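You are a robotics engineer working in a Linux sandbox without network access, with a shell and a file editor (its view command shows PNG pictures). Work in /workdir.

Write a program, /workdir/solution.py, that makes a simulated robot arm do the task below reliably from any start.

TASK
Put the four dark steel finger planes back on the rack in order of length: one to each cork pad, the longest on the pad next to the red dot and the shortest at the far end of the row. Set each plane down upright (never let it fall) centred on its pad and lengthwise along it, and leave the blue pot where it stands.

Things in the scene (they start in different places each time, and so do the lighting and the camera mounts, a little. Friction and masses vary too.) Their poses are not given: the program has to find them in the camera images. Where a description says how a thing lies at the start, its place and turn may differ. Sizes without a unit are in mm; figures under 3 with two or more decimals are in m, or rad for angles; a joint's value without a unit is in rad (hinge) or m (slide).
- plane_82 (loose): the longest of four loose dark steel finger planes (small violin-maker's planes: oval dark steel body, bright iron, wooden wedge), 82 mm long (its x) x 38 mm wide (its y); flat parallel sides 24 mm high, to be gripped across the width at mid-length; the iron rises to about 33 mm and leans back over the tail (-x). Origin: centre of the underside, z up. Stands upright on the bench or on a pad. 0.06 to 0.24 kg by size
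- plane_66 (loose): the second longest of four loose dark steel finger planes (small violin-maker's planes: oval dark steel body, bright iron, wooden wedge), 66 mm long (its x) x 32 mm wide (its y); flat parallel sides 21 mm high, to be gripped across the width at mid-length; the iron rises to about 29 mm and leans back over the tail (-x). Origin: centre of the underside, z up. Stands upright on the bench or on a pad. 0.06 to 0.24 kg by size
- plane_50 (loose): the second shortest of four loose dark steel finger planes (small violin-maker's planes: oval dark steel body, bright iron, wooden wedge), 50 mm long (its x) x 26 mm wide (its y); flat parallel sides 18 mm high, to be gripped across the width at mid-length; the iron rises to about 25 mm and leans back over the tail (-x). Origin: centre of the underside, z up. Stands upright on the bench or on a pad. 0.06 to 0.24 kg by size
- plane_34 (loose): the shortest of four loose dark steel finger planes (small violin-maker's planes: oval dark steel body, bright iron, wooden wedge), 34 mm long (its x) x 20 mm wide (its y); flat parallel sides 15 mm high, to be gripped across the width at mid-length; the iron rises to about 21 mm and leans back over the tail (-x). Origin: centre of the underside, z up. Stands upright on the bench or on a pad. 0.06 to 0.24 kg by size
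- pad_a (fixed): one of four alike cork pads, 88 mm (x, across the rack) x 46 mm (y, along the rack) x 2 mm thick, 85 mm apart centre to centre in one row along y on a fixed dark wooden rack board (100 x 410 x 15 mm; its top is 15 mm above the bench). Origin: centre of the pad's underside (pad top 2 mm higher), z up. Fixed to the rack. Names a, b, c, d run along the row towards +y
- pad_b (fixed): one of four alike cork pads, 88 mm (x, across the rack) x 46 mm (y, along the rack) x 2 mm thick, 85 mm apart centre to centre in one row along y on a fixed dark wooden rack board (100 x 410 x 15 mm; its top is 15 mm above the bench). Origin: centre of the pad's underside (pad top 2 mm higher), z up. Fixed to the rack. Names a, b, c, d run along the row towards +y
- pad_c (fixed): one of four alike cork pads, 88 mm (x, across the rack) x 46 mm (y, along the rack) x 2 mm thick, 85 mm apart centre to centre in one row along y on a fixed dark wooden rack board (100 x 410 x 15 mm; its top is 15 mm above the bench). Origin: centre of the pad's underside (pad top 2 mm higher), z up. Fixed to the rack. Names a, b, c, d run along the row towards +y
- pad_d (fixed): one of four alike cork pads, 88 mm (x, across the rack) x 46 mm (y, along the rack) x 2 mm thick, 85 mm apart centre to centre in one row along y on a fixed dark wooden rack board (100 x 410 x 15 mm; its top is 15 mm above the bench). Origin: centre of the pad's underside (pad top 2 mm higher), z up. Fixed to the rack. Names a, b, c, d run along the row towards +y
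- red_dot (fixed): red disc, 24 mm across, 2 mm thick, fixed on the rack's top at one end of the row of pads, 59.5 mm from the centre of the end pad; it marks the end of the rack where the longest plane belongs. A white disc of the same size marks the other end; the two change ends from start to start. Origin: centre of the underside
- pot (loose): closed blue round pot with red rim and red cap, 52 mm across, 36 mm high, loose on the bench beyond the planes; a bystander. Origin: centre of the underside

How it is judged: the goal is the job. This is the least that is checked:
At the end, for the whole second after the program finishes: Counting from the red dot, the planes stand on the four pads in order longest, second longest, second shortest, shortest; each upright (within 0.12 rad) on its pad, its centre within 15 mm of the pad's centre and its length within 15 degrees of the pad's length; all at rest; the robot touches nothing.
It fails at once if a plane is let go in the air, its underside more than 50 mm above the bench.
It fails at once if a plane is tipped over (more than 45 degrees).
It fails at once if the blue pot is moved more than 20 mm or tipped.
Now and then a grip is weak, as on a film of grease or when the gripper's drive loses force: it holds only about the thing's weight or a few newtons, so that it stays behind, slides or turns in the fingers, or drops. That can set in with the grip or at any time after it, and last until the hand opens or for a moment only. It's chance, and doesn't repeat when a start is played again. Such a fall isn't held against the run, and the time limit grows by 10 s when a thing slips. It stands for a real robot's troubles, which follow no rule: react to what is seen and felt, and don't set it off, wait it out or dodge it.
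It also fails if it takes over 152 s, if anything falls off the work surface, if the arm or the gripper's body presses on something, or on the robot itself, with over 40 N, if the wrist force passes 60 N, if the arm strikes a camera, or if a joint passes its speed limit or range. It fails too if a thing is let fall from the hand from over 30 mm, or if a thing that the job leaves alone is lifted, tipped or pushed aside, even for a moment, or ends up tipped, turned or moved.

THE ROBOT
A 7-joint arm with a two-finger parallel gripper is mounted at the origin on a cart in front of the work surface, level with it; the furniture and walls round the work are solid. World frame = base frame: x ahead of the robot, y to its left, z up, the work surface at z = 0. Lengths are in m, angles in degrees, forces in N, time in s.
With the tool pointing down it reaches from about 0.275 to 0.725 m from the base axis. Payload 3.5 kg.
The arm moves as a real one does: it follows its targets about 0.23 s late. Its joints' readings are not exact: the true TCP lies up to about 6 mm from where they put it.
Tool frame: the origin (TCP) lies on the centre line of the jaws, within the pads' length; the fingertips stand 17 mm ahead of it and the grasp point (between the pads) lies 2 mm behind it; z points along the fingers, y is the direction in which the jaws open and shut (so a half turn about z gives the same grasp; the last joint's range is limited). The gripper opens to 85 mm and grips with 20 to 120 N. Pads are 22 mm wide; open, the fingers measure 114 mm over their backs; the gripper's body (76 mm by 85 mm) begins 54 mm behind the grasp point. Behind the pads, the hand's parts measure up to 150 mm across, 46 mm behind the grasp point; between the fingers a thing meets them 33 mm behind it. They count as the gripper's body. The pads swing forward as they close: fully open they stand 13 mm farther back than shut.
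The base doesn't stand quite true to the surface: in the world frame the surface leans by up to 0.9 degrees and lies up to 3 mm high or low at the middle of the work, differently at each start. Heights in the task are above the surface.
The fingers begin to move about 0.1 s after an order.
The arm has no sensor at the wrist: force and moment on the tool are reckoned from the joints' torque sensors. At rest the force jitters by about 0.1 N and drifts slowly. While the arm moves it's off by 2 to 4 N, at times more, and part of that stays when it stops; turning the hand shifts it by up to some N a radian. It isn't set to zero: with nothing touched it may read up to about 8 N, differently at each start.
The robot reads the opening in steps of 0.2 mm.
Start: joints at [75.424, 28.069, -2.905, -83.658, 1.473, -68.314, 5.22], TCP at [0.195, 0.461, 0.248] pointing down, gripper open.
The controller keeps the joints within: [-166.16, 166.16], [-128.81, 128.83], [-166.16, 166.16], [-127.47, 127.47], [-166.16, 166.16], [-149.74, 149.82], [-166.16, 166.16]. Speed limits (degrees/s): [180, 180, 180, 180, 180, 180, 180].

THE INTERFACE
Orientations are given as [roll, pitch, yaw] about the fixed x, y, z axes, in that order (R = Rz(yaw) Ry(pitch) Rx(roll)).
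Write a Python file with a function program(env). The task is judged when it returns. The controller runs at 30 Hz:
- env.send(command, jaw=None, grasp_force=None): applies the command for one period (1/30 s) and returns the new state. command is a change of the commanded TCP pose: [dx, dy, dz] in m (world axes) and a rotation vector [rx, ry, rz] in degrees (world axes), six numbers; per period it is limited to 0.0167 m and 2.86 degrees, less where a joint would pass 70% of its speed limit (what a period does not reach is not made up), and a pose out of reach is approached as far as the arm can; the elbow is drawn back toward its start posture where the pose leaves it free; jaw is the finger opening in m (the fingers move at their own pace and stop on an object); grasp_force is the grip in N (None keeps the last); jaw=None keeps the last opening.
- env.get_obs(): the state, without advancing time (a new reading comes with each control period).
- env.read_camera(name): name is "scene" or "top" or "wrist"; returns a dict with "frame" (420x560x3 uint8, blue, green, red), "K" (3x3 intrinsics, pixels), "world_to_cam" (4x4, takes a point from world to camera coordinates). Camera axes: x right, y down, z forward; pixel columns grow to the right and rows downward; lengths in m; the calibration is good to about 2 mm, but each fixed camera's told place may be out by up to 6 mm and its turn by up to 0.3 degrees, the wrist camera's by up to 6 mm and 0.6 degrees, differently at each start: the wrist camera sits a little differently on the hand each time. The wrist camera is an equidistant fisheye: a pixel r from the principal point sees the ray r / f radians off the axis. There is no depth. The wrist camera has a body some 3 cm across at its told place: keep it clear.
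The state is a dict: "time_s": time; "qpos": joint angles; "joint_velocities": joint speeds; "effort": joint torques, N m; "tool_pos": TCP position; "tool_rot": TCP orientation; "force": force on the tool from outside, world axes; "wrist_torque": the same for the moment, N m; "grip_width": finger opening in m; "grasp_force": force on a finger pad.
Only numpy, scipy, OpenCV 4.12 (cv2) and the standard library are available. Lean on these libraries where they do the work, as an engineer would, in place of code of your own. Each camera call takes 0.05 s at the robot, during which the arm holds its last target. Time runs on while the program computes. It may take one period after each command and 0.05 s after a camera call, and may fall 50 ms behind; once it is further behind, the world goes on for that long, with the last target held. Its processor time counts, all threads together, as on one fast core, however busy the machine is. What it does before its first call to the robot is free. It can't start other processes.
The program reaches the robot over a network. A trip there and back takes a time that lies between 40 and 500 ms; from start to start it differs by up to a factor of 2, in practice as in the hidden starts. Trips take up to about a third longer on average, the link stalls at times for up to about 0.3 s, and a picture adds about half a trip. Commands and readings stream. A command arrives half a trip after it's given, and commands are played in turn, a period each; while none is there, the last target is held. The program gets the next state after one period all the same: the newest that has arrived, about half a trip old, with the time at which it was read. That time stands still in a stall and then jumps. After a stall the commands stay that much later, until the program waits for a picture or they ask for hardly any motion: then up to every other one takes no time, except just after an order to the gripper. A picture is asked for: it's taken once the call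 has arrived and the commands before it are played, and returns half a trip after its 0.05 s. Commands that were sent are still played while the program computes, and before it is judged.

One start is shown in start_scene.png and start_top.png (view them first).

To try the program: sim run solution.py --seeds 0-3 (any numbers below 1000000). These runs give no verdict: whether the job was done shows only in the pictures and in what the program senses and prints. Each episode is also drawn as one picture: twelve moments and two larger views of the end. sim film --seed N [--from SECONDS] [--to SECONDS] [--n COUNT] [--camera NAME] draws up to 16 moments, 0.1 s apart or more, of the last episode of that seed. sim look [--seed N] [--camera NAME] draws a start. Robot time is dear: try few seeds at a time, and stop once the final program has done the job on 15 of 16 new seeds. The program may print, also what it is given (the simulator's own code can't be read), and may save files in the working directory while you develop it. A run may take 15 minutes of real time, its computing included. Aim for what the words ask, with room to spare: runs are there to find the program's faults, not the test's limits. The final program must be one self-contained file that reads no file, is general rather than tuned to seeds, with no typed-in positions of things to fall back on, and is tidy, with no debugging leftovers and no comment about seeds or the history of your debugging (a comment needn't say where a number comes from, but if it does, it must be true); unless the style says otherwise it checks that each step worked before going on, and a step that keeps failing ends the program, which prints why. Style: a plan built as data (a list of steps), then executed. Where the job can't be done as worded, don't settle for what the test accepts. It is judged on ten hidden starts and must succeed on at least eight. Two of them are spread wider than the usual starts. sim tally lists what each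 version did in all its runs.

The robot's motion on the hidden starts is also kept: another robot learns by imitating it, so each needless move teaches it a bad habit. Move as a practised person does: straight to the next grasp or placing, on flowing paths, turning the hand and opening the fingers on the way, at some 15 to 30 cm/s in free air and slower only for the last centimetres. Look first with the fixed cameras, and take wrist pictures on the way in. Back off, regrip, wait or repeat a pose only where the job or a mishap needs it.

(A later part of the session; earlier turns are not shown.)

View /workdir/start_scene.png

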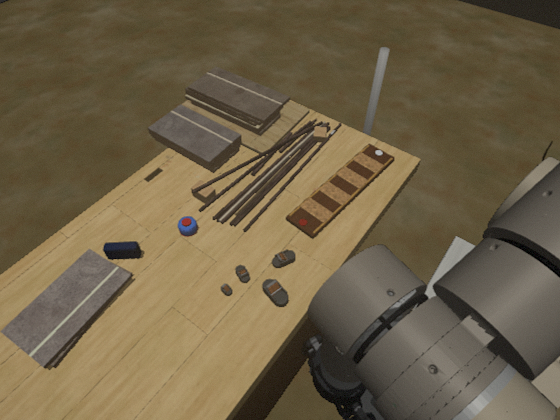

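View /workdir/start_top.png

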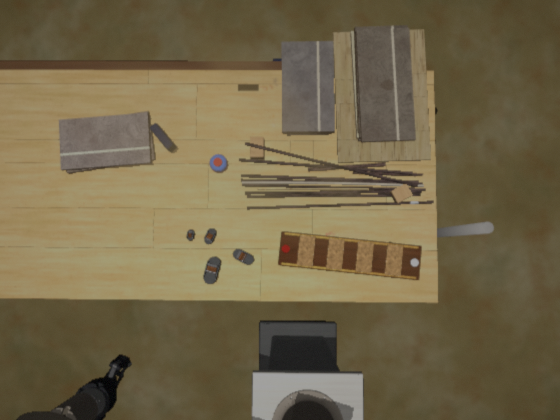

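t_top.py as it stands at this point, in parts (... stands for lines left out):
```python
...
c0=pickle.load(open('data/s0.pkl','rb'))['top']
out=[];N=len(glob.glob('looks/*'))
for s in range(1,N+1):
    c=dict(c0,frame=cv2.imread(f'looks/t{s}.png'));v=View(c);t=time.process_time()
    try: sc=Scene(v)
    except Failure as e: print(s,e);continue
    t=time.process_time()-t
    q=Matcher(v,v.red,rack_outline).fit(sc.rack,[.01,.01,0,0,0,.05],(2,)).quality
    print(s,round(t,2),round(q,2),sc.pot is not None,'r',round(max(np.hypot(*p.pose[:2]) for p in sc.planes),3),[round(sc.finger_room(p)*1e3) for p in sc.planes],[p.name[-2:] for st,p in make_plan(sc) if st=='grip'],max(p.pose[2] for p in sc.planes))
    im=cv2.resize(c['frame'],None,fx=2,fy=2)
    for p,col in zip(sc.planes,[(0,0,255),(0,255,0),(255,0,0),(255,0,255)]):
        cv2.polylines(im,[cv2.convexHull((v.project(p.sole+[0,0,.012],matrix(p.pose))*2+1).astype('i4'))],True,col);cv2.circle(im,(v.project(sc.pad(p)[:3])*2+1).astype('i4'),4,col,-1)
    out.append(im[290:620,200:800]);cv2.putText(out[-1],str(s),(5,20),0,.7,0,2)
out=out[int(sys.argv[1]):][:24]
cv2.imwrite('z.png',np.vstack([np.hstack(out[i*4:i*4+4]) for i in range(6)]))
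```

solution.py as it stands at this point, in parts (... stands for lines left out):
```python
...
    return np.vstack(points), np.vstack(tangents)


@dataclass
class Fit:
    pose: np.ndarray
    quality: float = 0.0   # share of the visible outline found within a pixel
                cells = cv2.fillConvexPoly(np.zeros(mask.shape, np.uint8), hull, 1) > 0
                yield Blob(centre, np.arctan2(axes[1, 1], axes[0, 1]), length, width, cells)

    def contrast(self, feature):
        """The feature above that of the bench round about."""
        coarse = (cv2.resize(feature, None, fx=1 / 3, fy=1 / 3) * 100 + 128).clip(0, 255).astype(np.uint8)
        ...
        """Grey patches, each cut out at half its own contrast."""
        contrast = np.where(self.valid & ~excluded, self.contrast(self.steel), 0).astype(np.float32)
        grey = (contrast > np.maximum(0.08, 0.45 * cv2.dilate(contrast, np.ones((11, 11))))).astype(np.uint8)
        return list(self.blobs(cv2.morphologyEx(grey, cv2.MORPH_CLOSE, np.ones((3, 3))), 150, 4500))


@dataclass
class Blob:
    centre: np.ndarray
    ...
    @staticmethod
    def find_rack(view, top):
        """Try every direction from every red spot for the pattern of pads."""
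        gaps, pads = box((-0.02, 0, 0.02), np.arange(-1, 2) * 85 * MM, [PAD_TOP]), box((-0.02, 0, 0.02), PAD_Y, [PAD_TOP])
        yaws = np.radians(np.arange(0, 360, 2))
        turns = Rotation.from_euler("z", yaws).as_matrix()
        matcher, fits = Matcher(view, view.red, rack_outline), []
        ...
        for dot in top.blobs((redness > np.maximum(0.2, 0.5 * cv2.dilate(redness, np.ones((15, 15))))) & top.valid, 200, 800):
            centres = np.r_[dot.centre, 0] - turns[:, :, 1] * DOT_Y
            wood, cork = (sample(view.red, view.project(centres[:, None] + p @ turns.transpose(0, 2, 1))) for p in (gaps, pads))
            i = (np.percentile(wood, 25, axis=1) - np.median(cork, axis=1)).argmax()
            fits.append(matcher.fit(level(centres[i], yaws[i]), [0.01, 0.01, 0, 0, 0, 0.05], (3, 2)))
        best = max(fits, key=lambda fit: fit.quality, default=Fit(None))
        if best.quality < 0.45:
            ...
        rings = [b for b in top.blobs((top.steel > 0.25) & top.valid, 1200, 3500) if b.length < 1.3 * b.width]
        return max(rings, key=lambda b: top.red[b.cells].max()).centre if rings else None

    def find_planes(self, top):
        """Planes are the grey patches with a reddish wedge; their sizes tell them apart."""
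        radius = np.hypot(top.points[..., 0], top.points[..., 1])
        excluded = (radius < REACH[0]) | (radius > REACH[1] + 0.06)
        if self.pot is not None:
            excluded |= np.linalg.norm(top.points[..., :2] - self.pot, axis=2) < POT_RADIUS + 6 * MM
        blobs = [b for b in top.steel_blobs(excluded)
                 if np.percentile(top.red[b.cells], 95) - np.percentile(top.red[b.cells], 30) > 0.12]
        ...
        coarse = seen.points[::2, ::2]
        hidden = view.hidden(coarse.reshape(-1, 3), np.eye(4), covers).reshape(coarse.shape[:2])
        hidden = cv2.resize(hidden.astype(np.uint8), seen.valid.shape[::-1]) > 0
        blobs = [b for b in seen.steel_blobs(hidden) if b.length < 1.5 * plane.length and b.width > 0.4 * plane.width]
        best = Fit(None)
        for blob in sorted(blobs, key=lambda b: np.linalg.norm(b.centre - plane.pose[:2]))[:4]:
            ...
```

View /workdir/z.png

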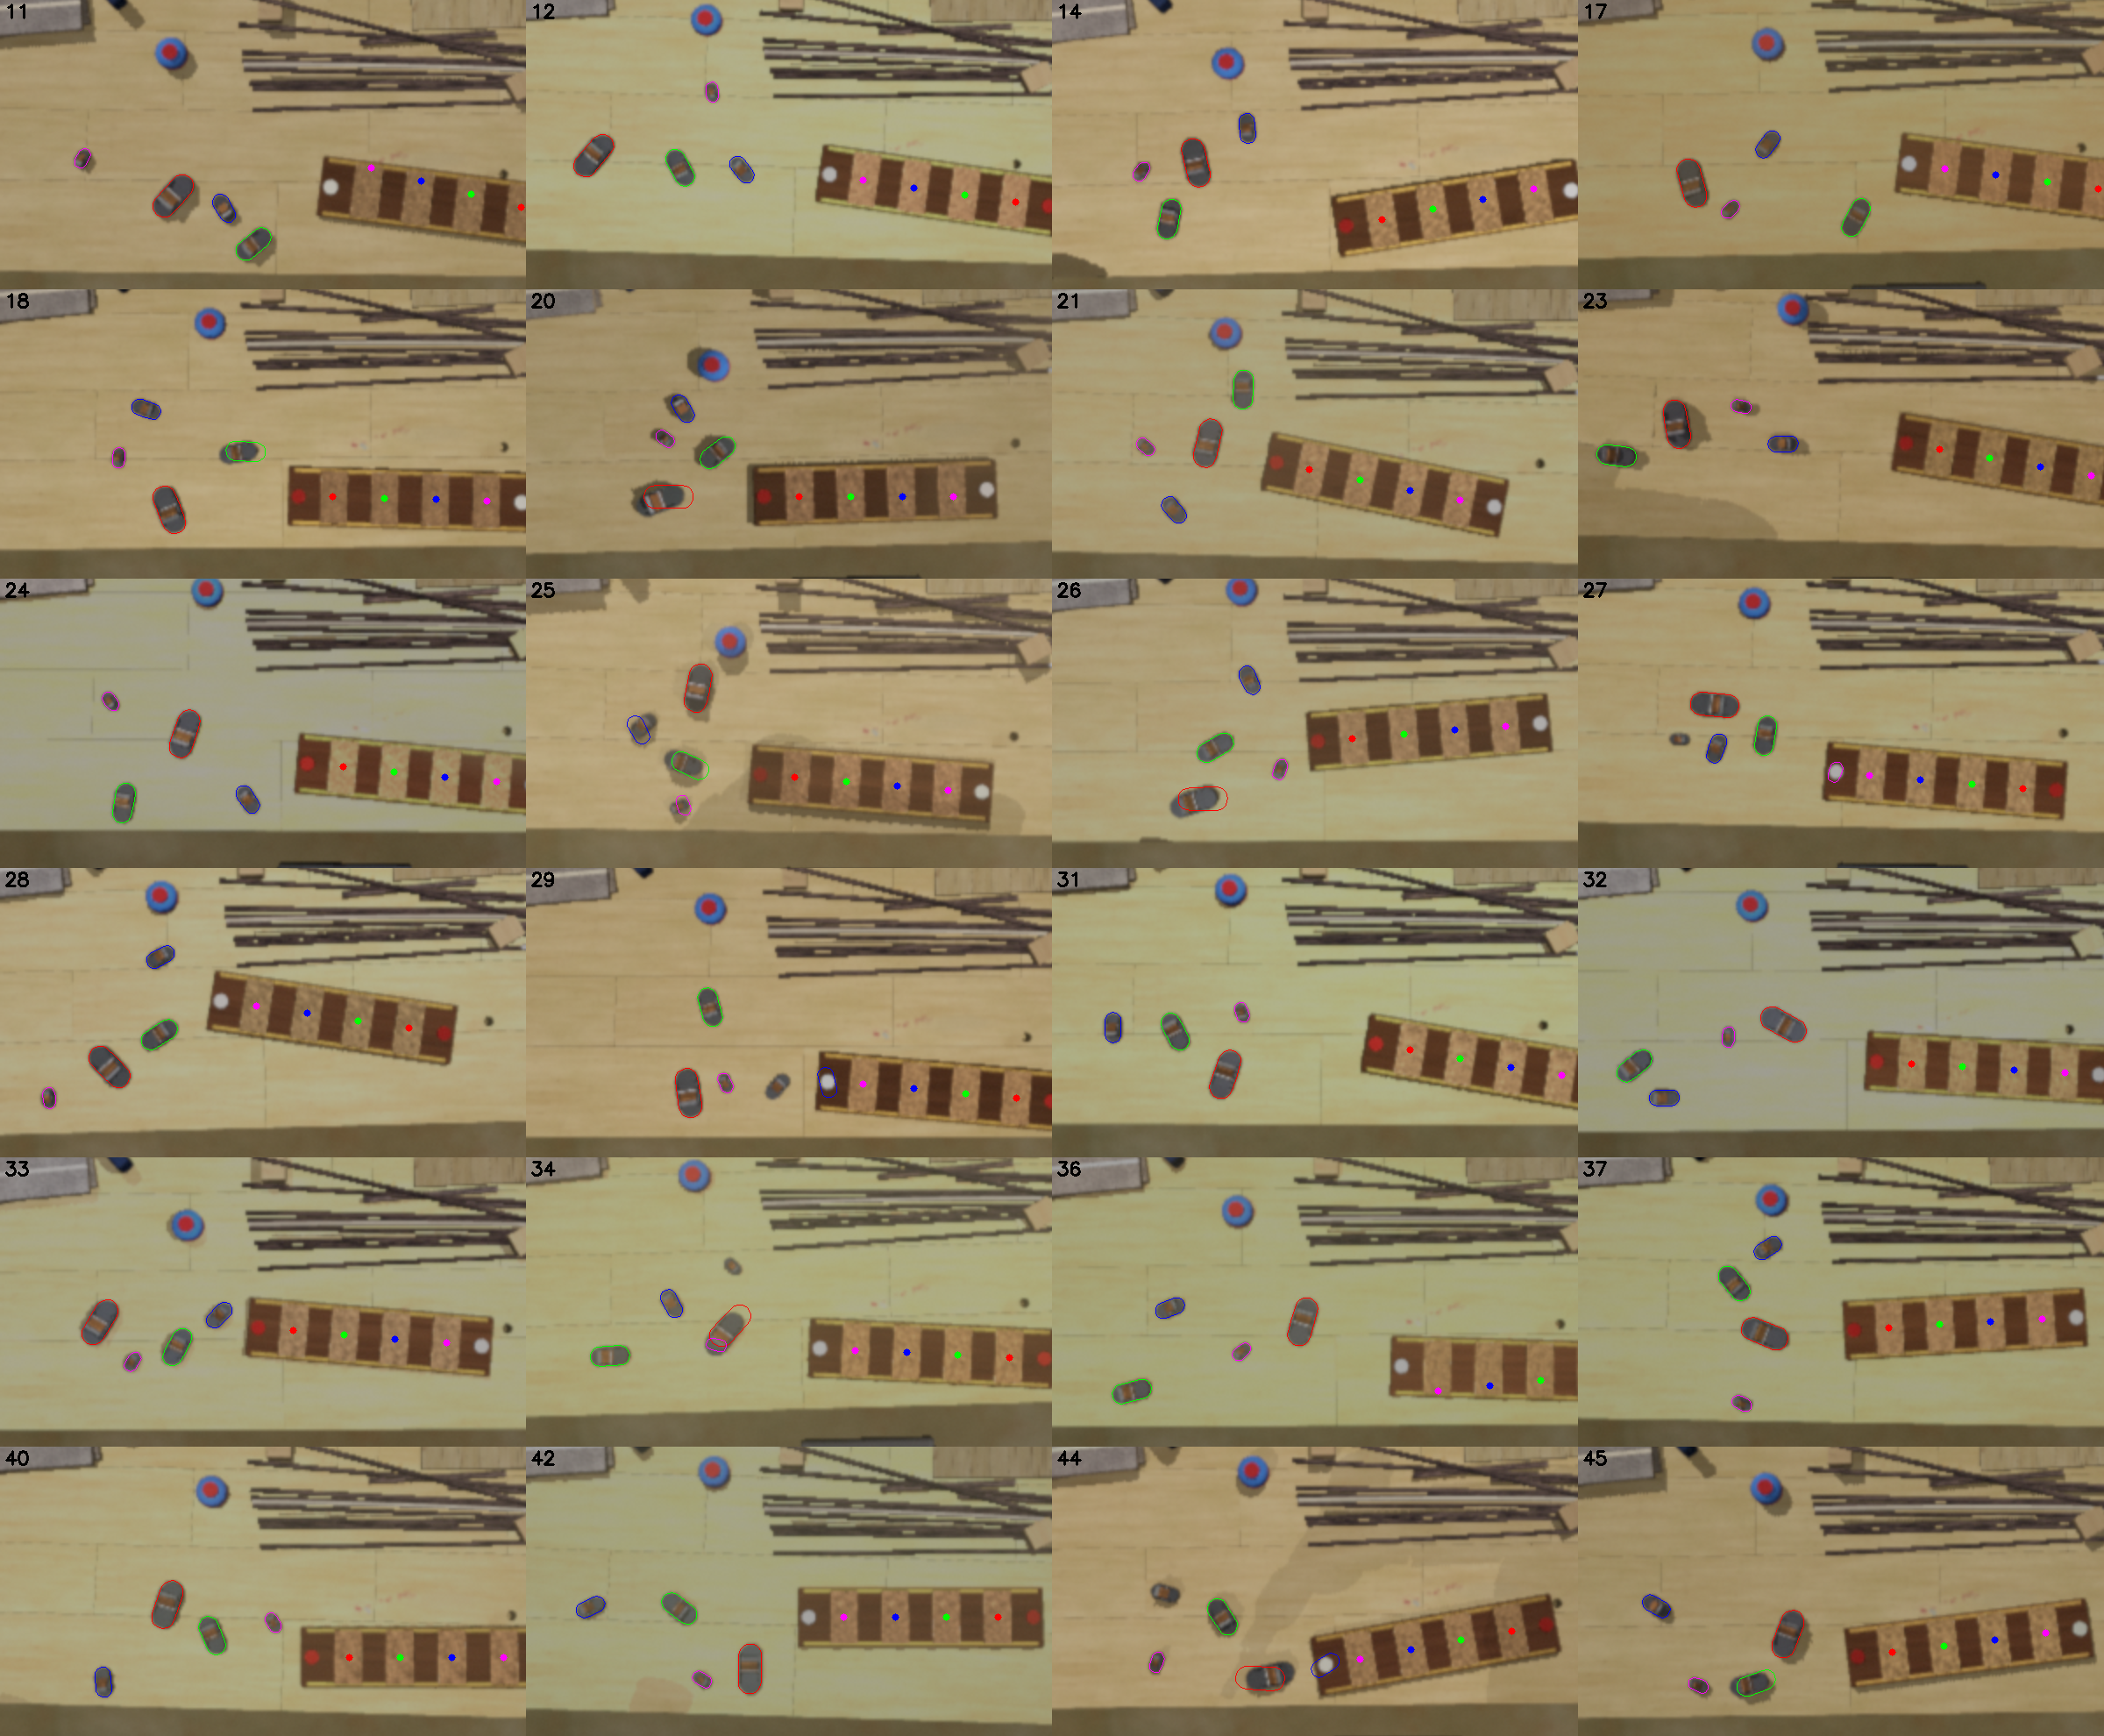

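```bash
cd /workdir; for s in $(seq 49 120); do p=$(sim look --seed $s --camera top | awk '{print $2}'); cp $p looks/t$s.png; done
python3 - <<'E'
s=open('solution.py').read()
a=s.index('    def contrast(self'); b=s.index('@dataclass\nclass Blob')
s=s[:a]+'''    def standing_out(self, feature, usable, least):
        """Where a feature rises above the bench round about, by about half of its nearby peak."""
        coarse = (cv2.resize(feature, None, fx=1 / 3, fy=1 / 3) * 100 + 128).clip(0, 255).astype(np.uint8)
        local = cv2.resize(cv2.medianBlur(coarse, 25), feature.shape[::-1]) / 100 - 1.28
        contrast = np.where(usable, feature - np.maximum(local, np.median(feature[self.valid]) - 0.05), 0)
        return contrast > np.maximum(least, 0.45 * cv2.dilate(contrast, np.ones((27, 27))))


'''+s[b:]
s=s.replace('''        gaps, pads = box((-0.02, 0, 0.02), np.arange(-1, 2) * 85 * MM, [PAD_TOP]), box((-0.02, 0, 0.02), PAD_Y, [PAD_TOP])
        yaws = np.radians(np.arange(0, 360, 2))''','''        gaps, pads = (box((-0.035, 0, 0.035), ys, [PAD_TOP]) for ys in (np.arange(-1, 2) * 85 * MM, PAD_Y))
        yaws = np.radians(np.arange(360))''')
s=s.replace("i = (np.percentile(wood, 25, axis=1) - np.median(cork, axis=1)).argmax()","i = (np.sort(wood)[:, :4].mean(1) - np.median(cork, axis=1)).argmax()")
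s=s.replace("[0.01, 0.01, 0, 0, 0, 0.05], (3, 2)))","[0.01, 0.01, 0, 0, 0, 0.05], (4, 3, 2)))")
a=s.index('        radius = np.hypot(top.points'); b=s.index('        misfit = ')
s=s[:a]+'''        radius = np.hypot(top.points[..., 0], top.points[..., 1])
        blobs = [blob for blob in self.grey_blobs(top, (radius > REACH[0]) & (radius < REACH[1] + 0.08))
                 if np.percentile(top.red[blob.cells], 95) - np.percentile(top.red[blob.cells], 30) > 0.1]
'''+s[b:]
s=s.replace('''    def find_planes(self, top):''','''    def grey_blobs(self, seen, usable):
        """Patches of steel, joined by the wedges in them; the pot and the white dot don't count."""
        xy = seen.points[..., :2]
        usable = usable & seen.valid
        discs = [(apply(matrix(self.rack), np.array([0, -DOT_Y, PAD_TOP]))[:2], 18 * MM)]
        for centre, radius in discs + [(self.pot, POT_RADIUS + 6 * MM)] * (self.pot is not None):
            usable &= np.linalg.norm(xy - centre, axis=2) > radius
        off_rack = self.rack_distance(seen.points.reshape(-1, 3)).reshape(usable.shape) > 5 * MM
        mask = seen.standing_out(seen.steel, usable, 0.09) | seen.standing_out(seen.red, usable & off_rack, 0.12)
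        return list(seen.blobs(cv2.morphologyEx(mask.astype(np.uint8), cv2.MORPH_CLOSE, np.ones((4, 4))), 150, 4500))

    def find_planes(self, top):''')
s=s.replace("seen.steel_blobs(hidden)","self.grey_blobs(seen, ~hidden)").replace("np.ones((4, 4))","np.ones((3, 3))")
open('solution.py','w').write(s)
s=open('t_top.py').read()
s=s.replace("    c=dict(c0,frame=cv2.imread(f'looks/t{s}.png'));v=View(c);t=","""    c=dict(c0,frame=cv2.imread(f'looks/t{s}.png'));best=(0,1)
    for k in np.arange(.92,1.09,.02):
        K=c0['K'].copy();K[[0,1],[0,1]]*=k;v=View(dict(c,K=K))
        try: r=Scene.find_rack(v,Map(v,(0.55, 0.0), np.array([0.25, 0.5]), 15 * MM));f=Matcher(v,v.red,rack_outline).fit(r,[.01,.01,.1,0,0,.05],(3,2,2));best=max(best,(f.quality,k*1.345/(1.345-f.pose[2])))
        except Failure: pass
        if best[0]>.9: break
    c['K']=c0['K'].copy();c['K'][[0,1],[0,1]]*=best[1];v=View(c);t=""").replace("print(s,round(t,2)","print(s,round(best[1],2),round(t,2)")
s=s.replace("out=out[int(sys.argv[1]):][:24]\ncv2.imwrite('z.png',np.vstack([np.hstack(out[i*4:i*4+4]) for i in range(6)]))","out=[o[:,:420] for o in out]+[out[0][:,:420]*0]*40\nfor k in range(4):cv2.imwrite(f'z{k}.png',np.vstack([np.hstack(out[k*30+i*5:][:5]) for i in range(6)]))")
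open('t_top.py','w').write(s)
E
python3 t_top.py
```

```text
1 1.0 0.24 1.0 True r 0.755 [16, 60, 53, 38] ['34', '50', '66', '82'] 0.0
2 0.98 0.25 1.0 True r 0.685 [88, 76, 48, 41] ['82', '66', '50', '34'] 0.0
3 0.99 0.23 0.99 True r 0.687 [74, 55, 54, 48] ['34', '50', '66', '82'] 0.0
4 1.0 0.24 0.99 True r 0.682 [32, 91, 122, 53] ['82', '66', '50', '34'] 0.0
5 0.98 0.23 1.0 True r 0.65 [70, 70, 70, 37] ['34', '50', '66', '82'] 0.0
6 0.98 0.24 0.92 True r 0.712 [24, 23, 27, 42] ['82', '66', '50', '34'] 0.0
7 1.0 0.23 1.0 True r 0.743 [82, 70, 74, 21] ['34', '50', '66', '82'] 0.0
8 0.99 0.25 1.0 True r 0.716 [33, 106, 52, 33] ['34', '50', '66', '82'] 0.0
9 0.99 0.23 0.99 True r 0.731 [67, 38, 23, 58] ['34', '50', '66', '82'] 0.0
10 0.97 0.23 0.99 True r 0.735 [77, 73, 52, 54] ['82', '66', '50', '34'] 0.0
11 1.0 0.21 1.0 True r 0.712 [33, 19, 40, 112] ['82', '66', '50', '34'] 0.0
12 0.98 0.27 0.99 True r 0.739 [90, 51, 52, 88] ['82', '66', '50', '34'] 0.0
13 1.0 0.22 0.99 True r 0.736 [29, 30, 58, 32] ['34', '50', '66', '82'] 0.0
14 1.01 0.21 1.0 True r 0.688 [41, 49, 47, 36] ['34', '50', '66', '82'] 0.0
15 1.01 0.22 0.96 True r 0.722 [66, 18, 48, 62] ['34', '50', '66', '82'] 0.0
16 0.98 0.22 1.0 True r 0.651 [45, 48, 54, 43] ['34', '50', '66', '82'] 0.0
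17 1.0 0.22 0.96 True r 0.648 [41, 56, 95, 15] ['82', '66', '50', '34'] 0.0
18 0.98 0.23 0.99 True r 0.705 [83, 69, 47, 56] ['34', '50', '66', '82'] 0.0
19 0.98 0.25 0.99 True r 0.706 [19, 34, 36, 45] ['34', '50', '66', '82'] 0.0
20 0.98 0.23 0.7 True r 0.696 [55, 32, 18, 16] ['34', '50', '66', '82'] 0.0
21 0.98 0.24 0.9 True r 0.706 [54, 45, 55, 61] ['34', '50', '66', '82'] 0.0
22 0.98 0.26 0.99 True r 0.713 [62, 85, 66, 23] ['82', '66', '50', '34'] 0.0
23 0.97 0.24 1.0 True r 0.762 [50, 72, 262, 75] ['34', '50', '66', '82'] 0.0
24 1.0 0.28 1.0 True r 0.732 [85, 89, 46, 92] ['34', '50', '66', '82'] 0.0
25 0.98 0.21 0.65 True r 0.7 [51, 28, 34, 28] ['34', '50', '66', '82'] 0.0
26 0.99 0.22 0.98 True r 0.691 [34, 35, 70, 22] ['34', '50', '66', '82'] 0.0
27 0.97 0.25 0.99 True r 0.706 [15, 31, 19, 24] ['82', '66', '50', '34'] 0.0
28 1.0 0.26 0.99 True r 0.736 [29, 59, 45, 61] ['82', '66', '50', '34'] 0.0
29 0.99 0.22 0.99 True r 0.644 [17, 84, 36, 17] ['82', '66', '50', '34'] 0.0
30 0.98 0.25 0.99 True r 0.747 [23, 61, 17, 43] ['82', '66', '50', '34'] 0.0
31 0.98 0.37 1.0 True r 0.741 [44, 59, 53, 46] ['34', '50', '66', '82'] 0.0
32 0.98 0.23 1.0 True r 0.7 [56, 22, 29, 33] ['34', '50', '66', '82'] 0.0
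33 0.99 0.25 1.0 True r 0.687 [38, 36, 20, 25] ['34', '50', '66', '82'] 0.0
34 0.99 0.29 0.73 True r 0.672 [43, 95, 61, 51] ['82', '66', '50', '34'] 0.0
35 0.99 0.24 0.71 True r 0.729 [32, 78, 37, 75] ['34', '50', '66', '82'] 0.0
36 1.0 0.22 0.99 True r 0.687 [66, 99, 97, 64] ['82', '66', '50', '34'] 0.0
37 0.98 0.22 1.0 True r 0.714 [40, 26, 27, 76] ['34', '50', '66', '82'] 0.0
38 1.01 0.21 0.98 True r 0.711 [60, 39, 76, 29] ['82', '66', '50', '34'] 0.0
39 0.99 0.25 0.99 True r 0.678 [59, 44, 44, 46] ['82', '66', '50', '34'] 0.0
40 1.01 0.21 0.87 True r 0.629 [25, 39, 97, 21] ['34', '50', '66', '82'] 0.0
41 1.0 0.22 0.86 True r 0.68 [97, 22, 76, 25] ['82', '66', '50', '34'] 0.0
42 0.99 0.22 0.61 True r 0.734 [31, 85, 103, 38] ['82', '66', '50', '34'] 0.0
43 0.98 0.25 0.99 True r 0.707 [87, 42, 49, 39] ['82', '66', '50', '34'] 0.0
44 0.99 0.21 0.99 True r 0.697 [60, 56, 64, 90] ['82', '66', '50', '34'] 0.0
45 0.99 0.23 0.99 True r 0.718 [58, 42, 113, 38] ['34', '50', '66', '82'] 0.0
46 1.0 0.24 0.92 True r 0.728 [73, 109, 77, 82] ['82', '66', '50', '34'] 0.0
47 1.01 0.25 0.99 True r 0.715 [64, 42, 26, 147] ['82', '66', '50', '34'] 0.0
48 0.98 0.23 0.99 True r 0.676 [51, 60, 46, 65] ['82', '66', '50', '34'] 0.0
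49 0.99 0.21 1.0 True r 0.712 [47, 30, 120, 26] ['34', '50', '66', '82'] 0.0
50 0.98 0.23 1.0 True r 0.701 [131, 22, 68, 22] ['34', '50', '66', '82'] 0.0
51 0.99 0.22 0.99 True r 0.735 [74, 72, 68, 84] ['82', '66', '50', '34'] 0.0
52 0.99 0.22 1.0 True r 0.709 [51, 67, 41, 74] ['34', '50', '66', '82'] 0.0
53 1.0 0.22 0.99 True r 0.677 [35, 70, 237, 50] ['82', '66', '50', '34'] 0.0
54 0.97 0.22 0.64 True r 0.707 [56, 32, 48, 42] ['34', '50', '66', '82'] 0.0
55 0.99 0.22 0.99 True r 0.714 [24, 27, 27, 22] ['82', '66', '50', '34'] 0.0
56 0.98 0.2 1.0 True r 0.72 [49, 71, 47, 45] ['34', '50', '66', '82'] 0.0
57 1.0 0.23 0.99 True r 0.703 [98, 43, 50, 24] ['82', '66', '50', '34'] 0.0
58 0.98 0.22 0.8 True r 0.738 [36, 69, 29, 74] ['34', '50', '66', '82'] 0.0
59 0.98 0.25 0.99 True r 0.72 [25, 41, 93, 21] ['82', '66', '50', '34'] 0.0
60 1.01 0.23 0.99 True r 0.726 [76, 58, 38, 34] ['34', '50', '66', '82'] 0.0
61 1.0 0.26 0.99 True r 0.663 [83, 18, 46, 72] ['82', '66', '50', '34'] 0.0
62 1.0 0.25 0.99 True r 0.718 [111, 61, 56, 47] ['82', '66', '50', '34'] 0.0
63 0.98 0.25 1.0 True r 0.724 [75, 28, 60, 124] ['34', '50', '66', '82'] 0.0
64 0.99 0.24 0.99 True r 0.683 [81, 48, 53, 35] ['82', '66', '50', '34'] 0.0
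65 0.99 0.24 1.0 True r 0.675 [44, 34, 41, 30] ['34', '50', '66', '82'] 0.0
66 0.98 0.23 0.87 True r 0.715 [123, 18, 25, 49] ['82', '66', '50', '34'] 0.0
67 0.98 0.21 0.99 True r 0.722 [27, 68, 26, 26] ['82', '66', '50', '34'] 0.0
68 0.98 0.26 0.94 True r 0.685 [23, 47, 86, 29] ['82', '66', '50', '34'] 0.0
69 0.98 0.28 0.99 True r 0.728 [57, 94, 79, 39] ['34', '50', '66', '82'] 0.0
70 0.98 0.2 0.58 True r 0.727 [59, 38, 58, 38] ['34', '50', '66', '82'] 0.0
71 the rack and its red dot are not to be seen
72 0.98 0.21 0.85 True r 0.724 [33, 53, 62, 51] ['34', '50', '66', '82'] 0.0
73 0.99 0.2 0.99 True r 0.662 [38, 54, 93, 45] ['34', '50', '66', '82'] 0.0
74 1.01 0.21 0.99 True r 0.679 [42, 12, 12, 75] ['82', '66', '50', '34'] 0.0
75 0.98 0.26 0.99 True r 0.68 [47, 14, 72, 26] ['34', '50', '66', '82'] 0.0
76 1.0 0.22 0.99 True r 0.739 [18, 62, 34, 71] ['82', '66', '50', '34'] 0.0
77 0.98 0.22 0.99 True r 0.713 [29, 54, 58, 40] ['82', '66', '50', '34'] 0.0
78 0.99 0.23 0.99 True r 0.713 [79, 34, 88, 89] ['82', '66', '50', '34'] 0.0
79 the rack and its red dot are not to be seen
80 1.0 0.21 0.99 True r 0.72 [35, 98, 29, 39] ['82', '66', '50', '34'] 0.0
81 0.98 0.21 0.99 True r 0.697 [47, 40, 247, 64] ['34', '50', '66', '82'] 0.0
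82 0.98 0.23 1.0 True r 0.718 [35, 83, 43, 54] ['34', '50', '66', '82'] 0.0
83 1.0 0.21 0.82 True r 0.694 [47, 51, 53, 51] ['34', '50', '66', '82'] 0.0
84 1.0 0.23 0.81 True r 0.709 [62, 65, 32, 57] ['34', '50', '66', '82'] 0.0
85 0.99 0.21 0.78 True r 0.7 [48, 81, 40, 71] ['82', '66', '50', '34'] 0.0
86 0.99 0.19 0.97 True r 0.736 [36, 31, 41, 29] ['34', '50', '66', '82'] 0.0
87 0.98 0.24 0.99 True r 0.755 [84, 73, 102, 59] ['82', '66', '50', '34'] 0.0
88 1.0 0.2 0.99 True r 0.662 [23, 86, 37, 66] ['82', '66', '50', '34'] 0.0
89 0.99 0.22 0.99 True r 0.726 [49, 19, 75, 23] ['82', '66', '50', '34'] 0.0
90 the four planes are not all to be seen
91 1.0 0.21 1.0 True r 0.712 [64, 94, 55, 66] ['34', '50', '66', '82'] 0.0
92 0.98 0.25 1.0 True r 0.704 [60, 70, 66, 52] ['34', '50', '66', '82'] 0.0
93 0.98 0.23 0.99 True r 0.692 [184, 48, 95, 47] ['82', '66', '50', '34'] 0.0
94 0.98 0.22 1.0 True r 0.7 [20, 54, 15, 27] ['34', '50', '66', '82'] 0.0
95 1.0 0.22 0.99 True r 0.726 [47, 174, 39, 161] ['82', '66', '50', '34'] 0.0
96 0.98 0.26 0.99 True r 0.743 [61, 32, 80, 47] ['34', '50', '66', '82'] 0.0
97 1.0 0.21 0.99 True r 0.726 [36, 22, 24, 50] ['82', '66', '50', '34'] 0.0
98 0.98 0.23 0.89 True r 0.679 [102, 106, 54, 67] ['82', '66', '50', '34'] 0.0
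99 0.98 0.22 1.0 True r 0.74 [36, 132, 56, 44] ['34', '50', '66', '82'] 0.0
100 0.98 0.2 0.66 True r 0.717 [111, 65, 72, 97] ['34', '50', '66', '82'] 0.0
101 0.97 0.26 1.0 True r 0.73 [52, 63, 57, 23] ['34', '50', '66', '82'] 0.0
102 0.99 0.2 0.99 True r 0.694 [100, 75, 35, 37] ['82', '66', '50', '34'] 0.0
103 0.99 0.22 0.99 True r 0.71 [67, 47, 104, 61] ['82', '66', '50', '34'] 0.0
104 1.01 0.22 0.99 True r 0.653 [37, 98, 141, 33] ['82', '66', '50', '34'] 0.0
105 0.99 0.22 0.99 True r 0.72 [54, 62, 76, 68] ['82', '66', '50', '34'] 0.0
106 1.0 0.2 1.0 True r 0.7 [34, 77, 79, 33] ['34', '50', '66', '82'] 0.0
107 0.99 0.21 0.99 True r 0.688 [15, 50, 36, 80] ['82', '66', '50', '34'] 0.0
108 1.0 0.2 1.0 True r 0.729 [46, 79, 36, 100] ['34', '50', '66', '82'] 0.0
109 1.0 0.22 1.0 True r 0.71 [50, 31, 22, 62] ['34', '50', '66', '82'] 0.0
110 0.99 0.2 1.0 True r 0.696 [64, 88, 30, 61] ['82', '66', '50', '34'] 0.0
111 1.01 0.22 1.0 True r 0.661 [31, 48, 59, 42] ['34', '50', '66', '82'] 0.0
112 0.99 0.21 0.99 True r 0.657 [75, 48, 75, 60] ['82', '66', '50', '34'] 0.0
113 0.97 0.25 1.0 True r 0.669 [41, 44, 40, 18] ['34', '50', '66', '82'] 0.0
114 0.99 0.24 0.99 True r 0.72 [76, 40, 22, 51] ['82', '66', '50', '34'] 0.0
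115 1.0 0.21 0.97 True r 0.706 [42, 58, 66, 77] ['34', '50', '66', '82'] 0.0
116 1.0 0.19 0.97 True r 0.711 [38, 83, 29, 43] ['34', '50', '66', '82'] 0.0
117 0.99 0.2 0.99 True r 0.687 [58, 13, 53, 69] ['82', '66', '50', '34'] 0.0
118 0.98 0.25 1.0 True r 0.735 [20, 35, 76, 28] ['34', '50', '66', '82'] 0.0
119 0.99 0.21 1.0 True r 0.731 [56, 41, 47, 70] ['34', '50', '66', '82'] 0.0
120 0.98 0.26 0.99 True r 0.707 [97, 67, 48, 26] ['82', '66', '50', '34'] 0.0
```

View /workdir/z0.png

```bash
cd /workdir; python3 -c "
import cv2,numpy as np
from solution import *
import pickle
c0=pickle.load(open('data/s0.pkl','rb'))['top']
o=[]
for i in (71,79,90,70,42,25):
    f=cv2.imread(f'looks/t{i}.png');v=View(dict(c0,frame=f));cr=lambda a:a[130:310,110:440]
    g=lambda a,lo,hi:cv2.cvtColor(((cr(a)-lo)/(hi-lo)*255).clip(0,255).astype('u1'),8)
    o.append(np.hstack([cr(f),g(v.red,-.1,.9),g(v.steel,-1,.2)]))
cv2.imwrite('z.png',cv2.resize(np.vstack(o),None,fx=1.8,fy=1.8))"
```

View /workdir/z.png

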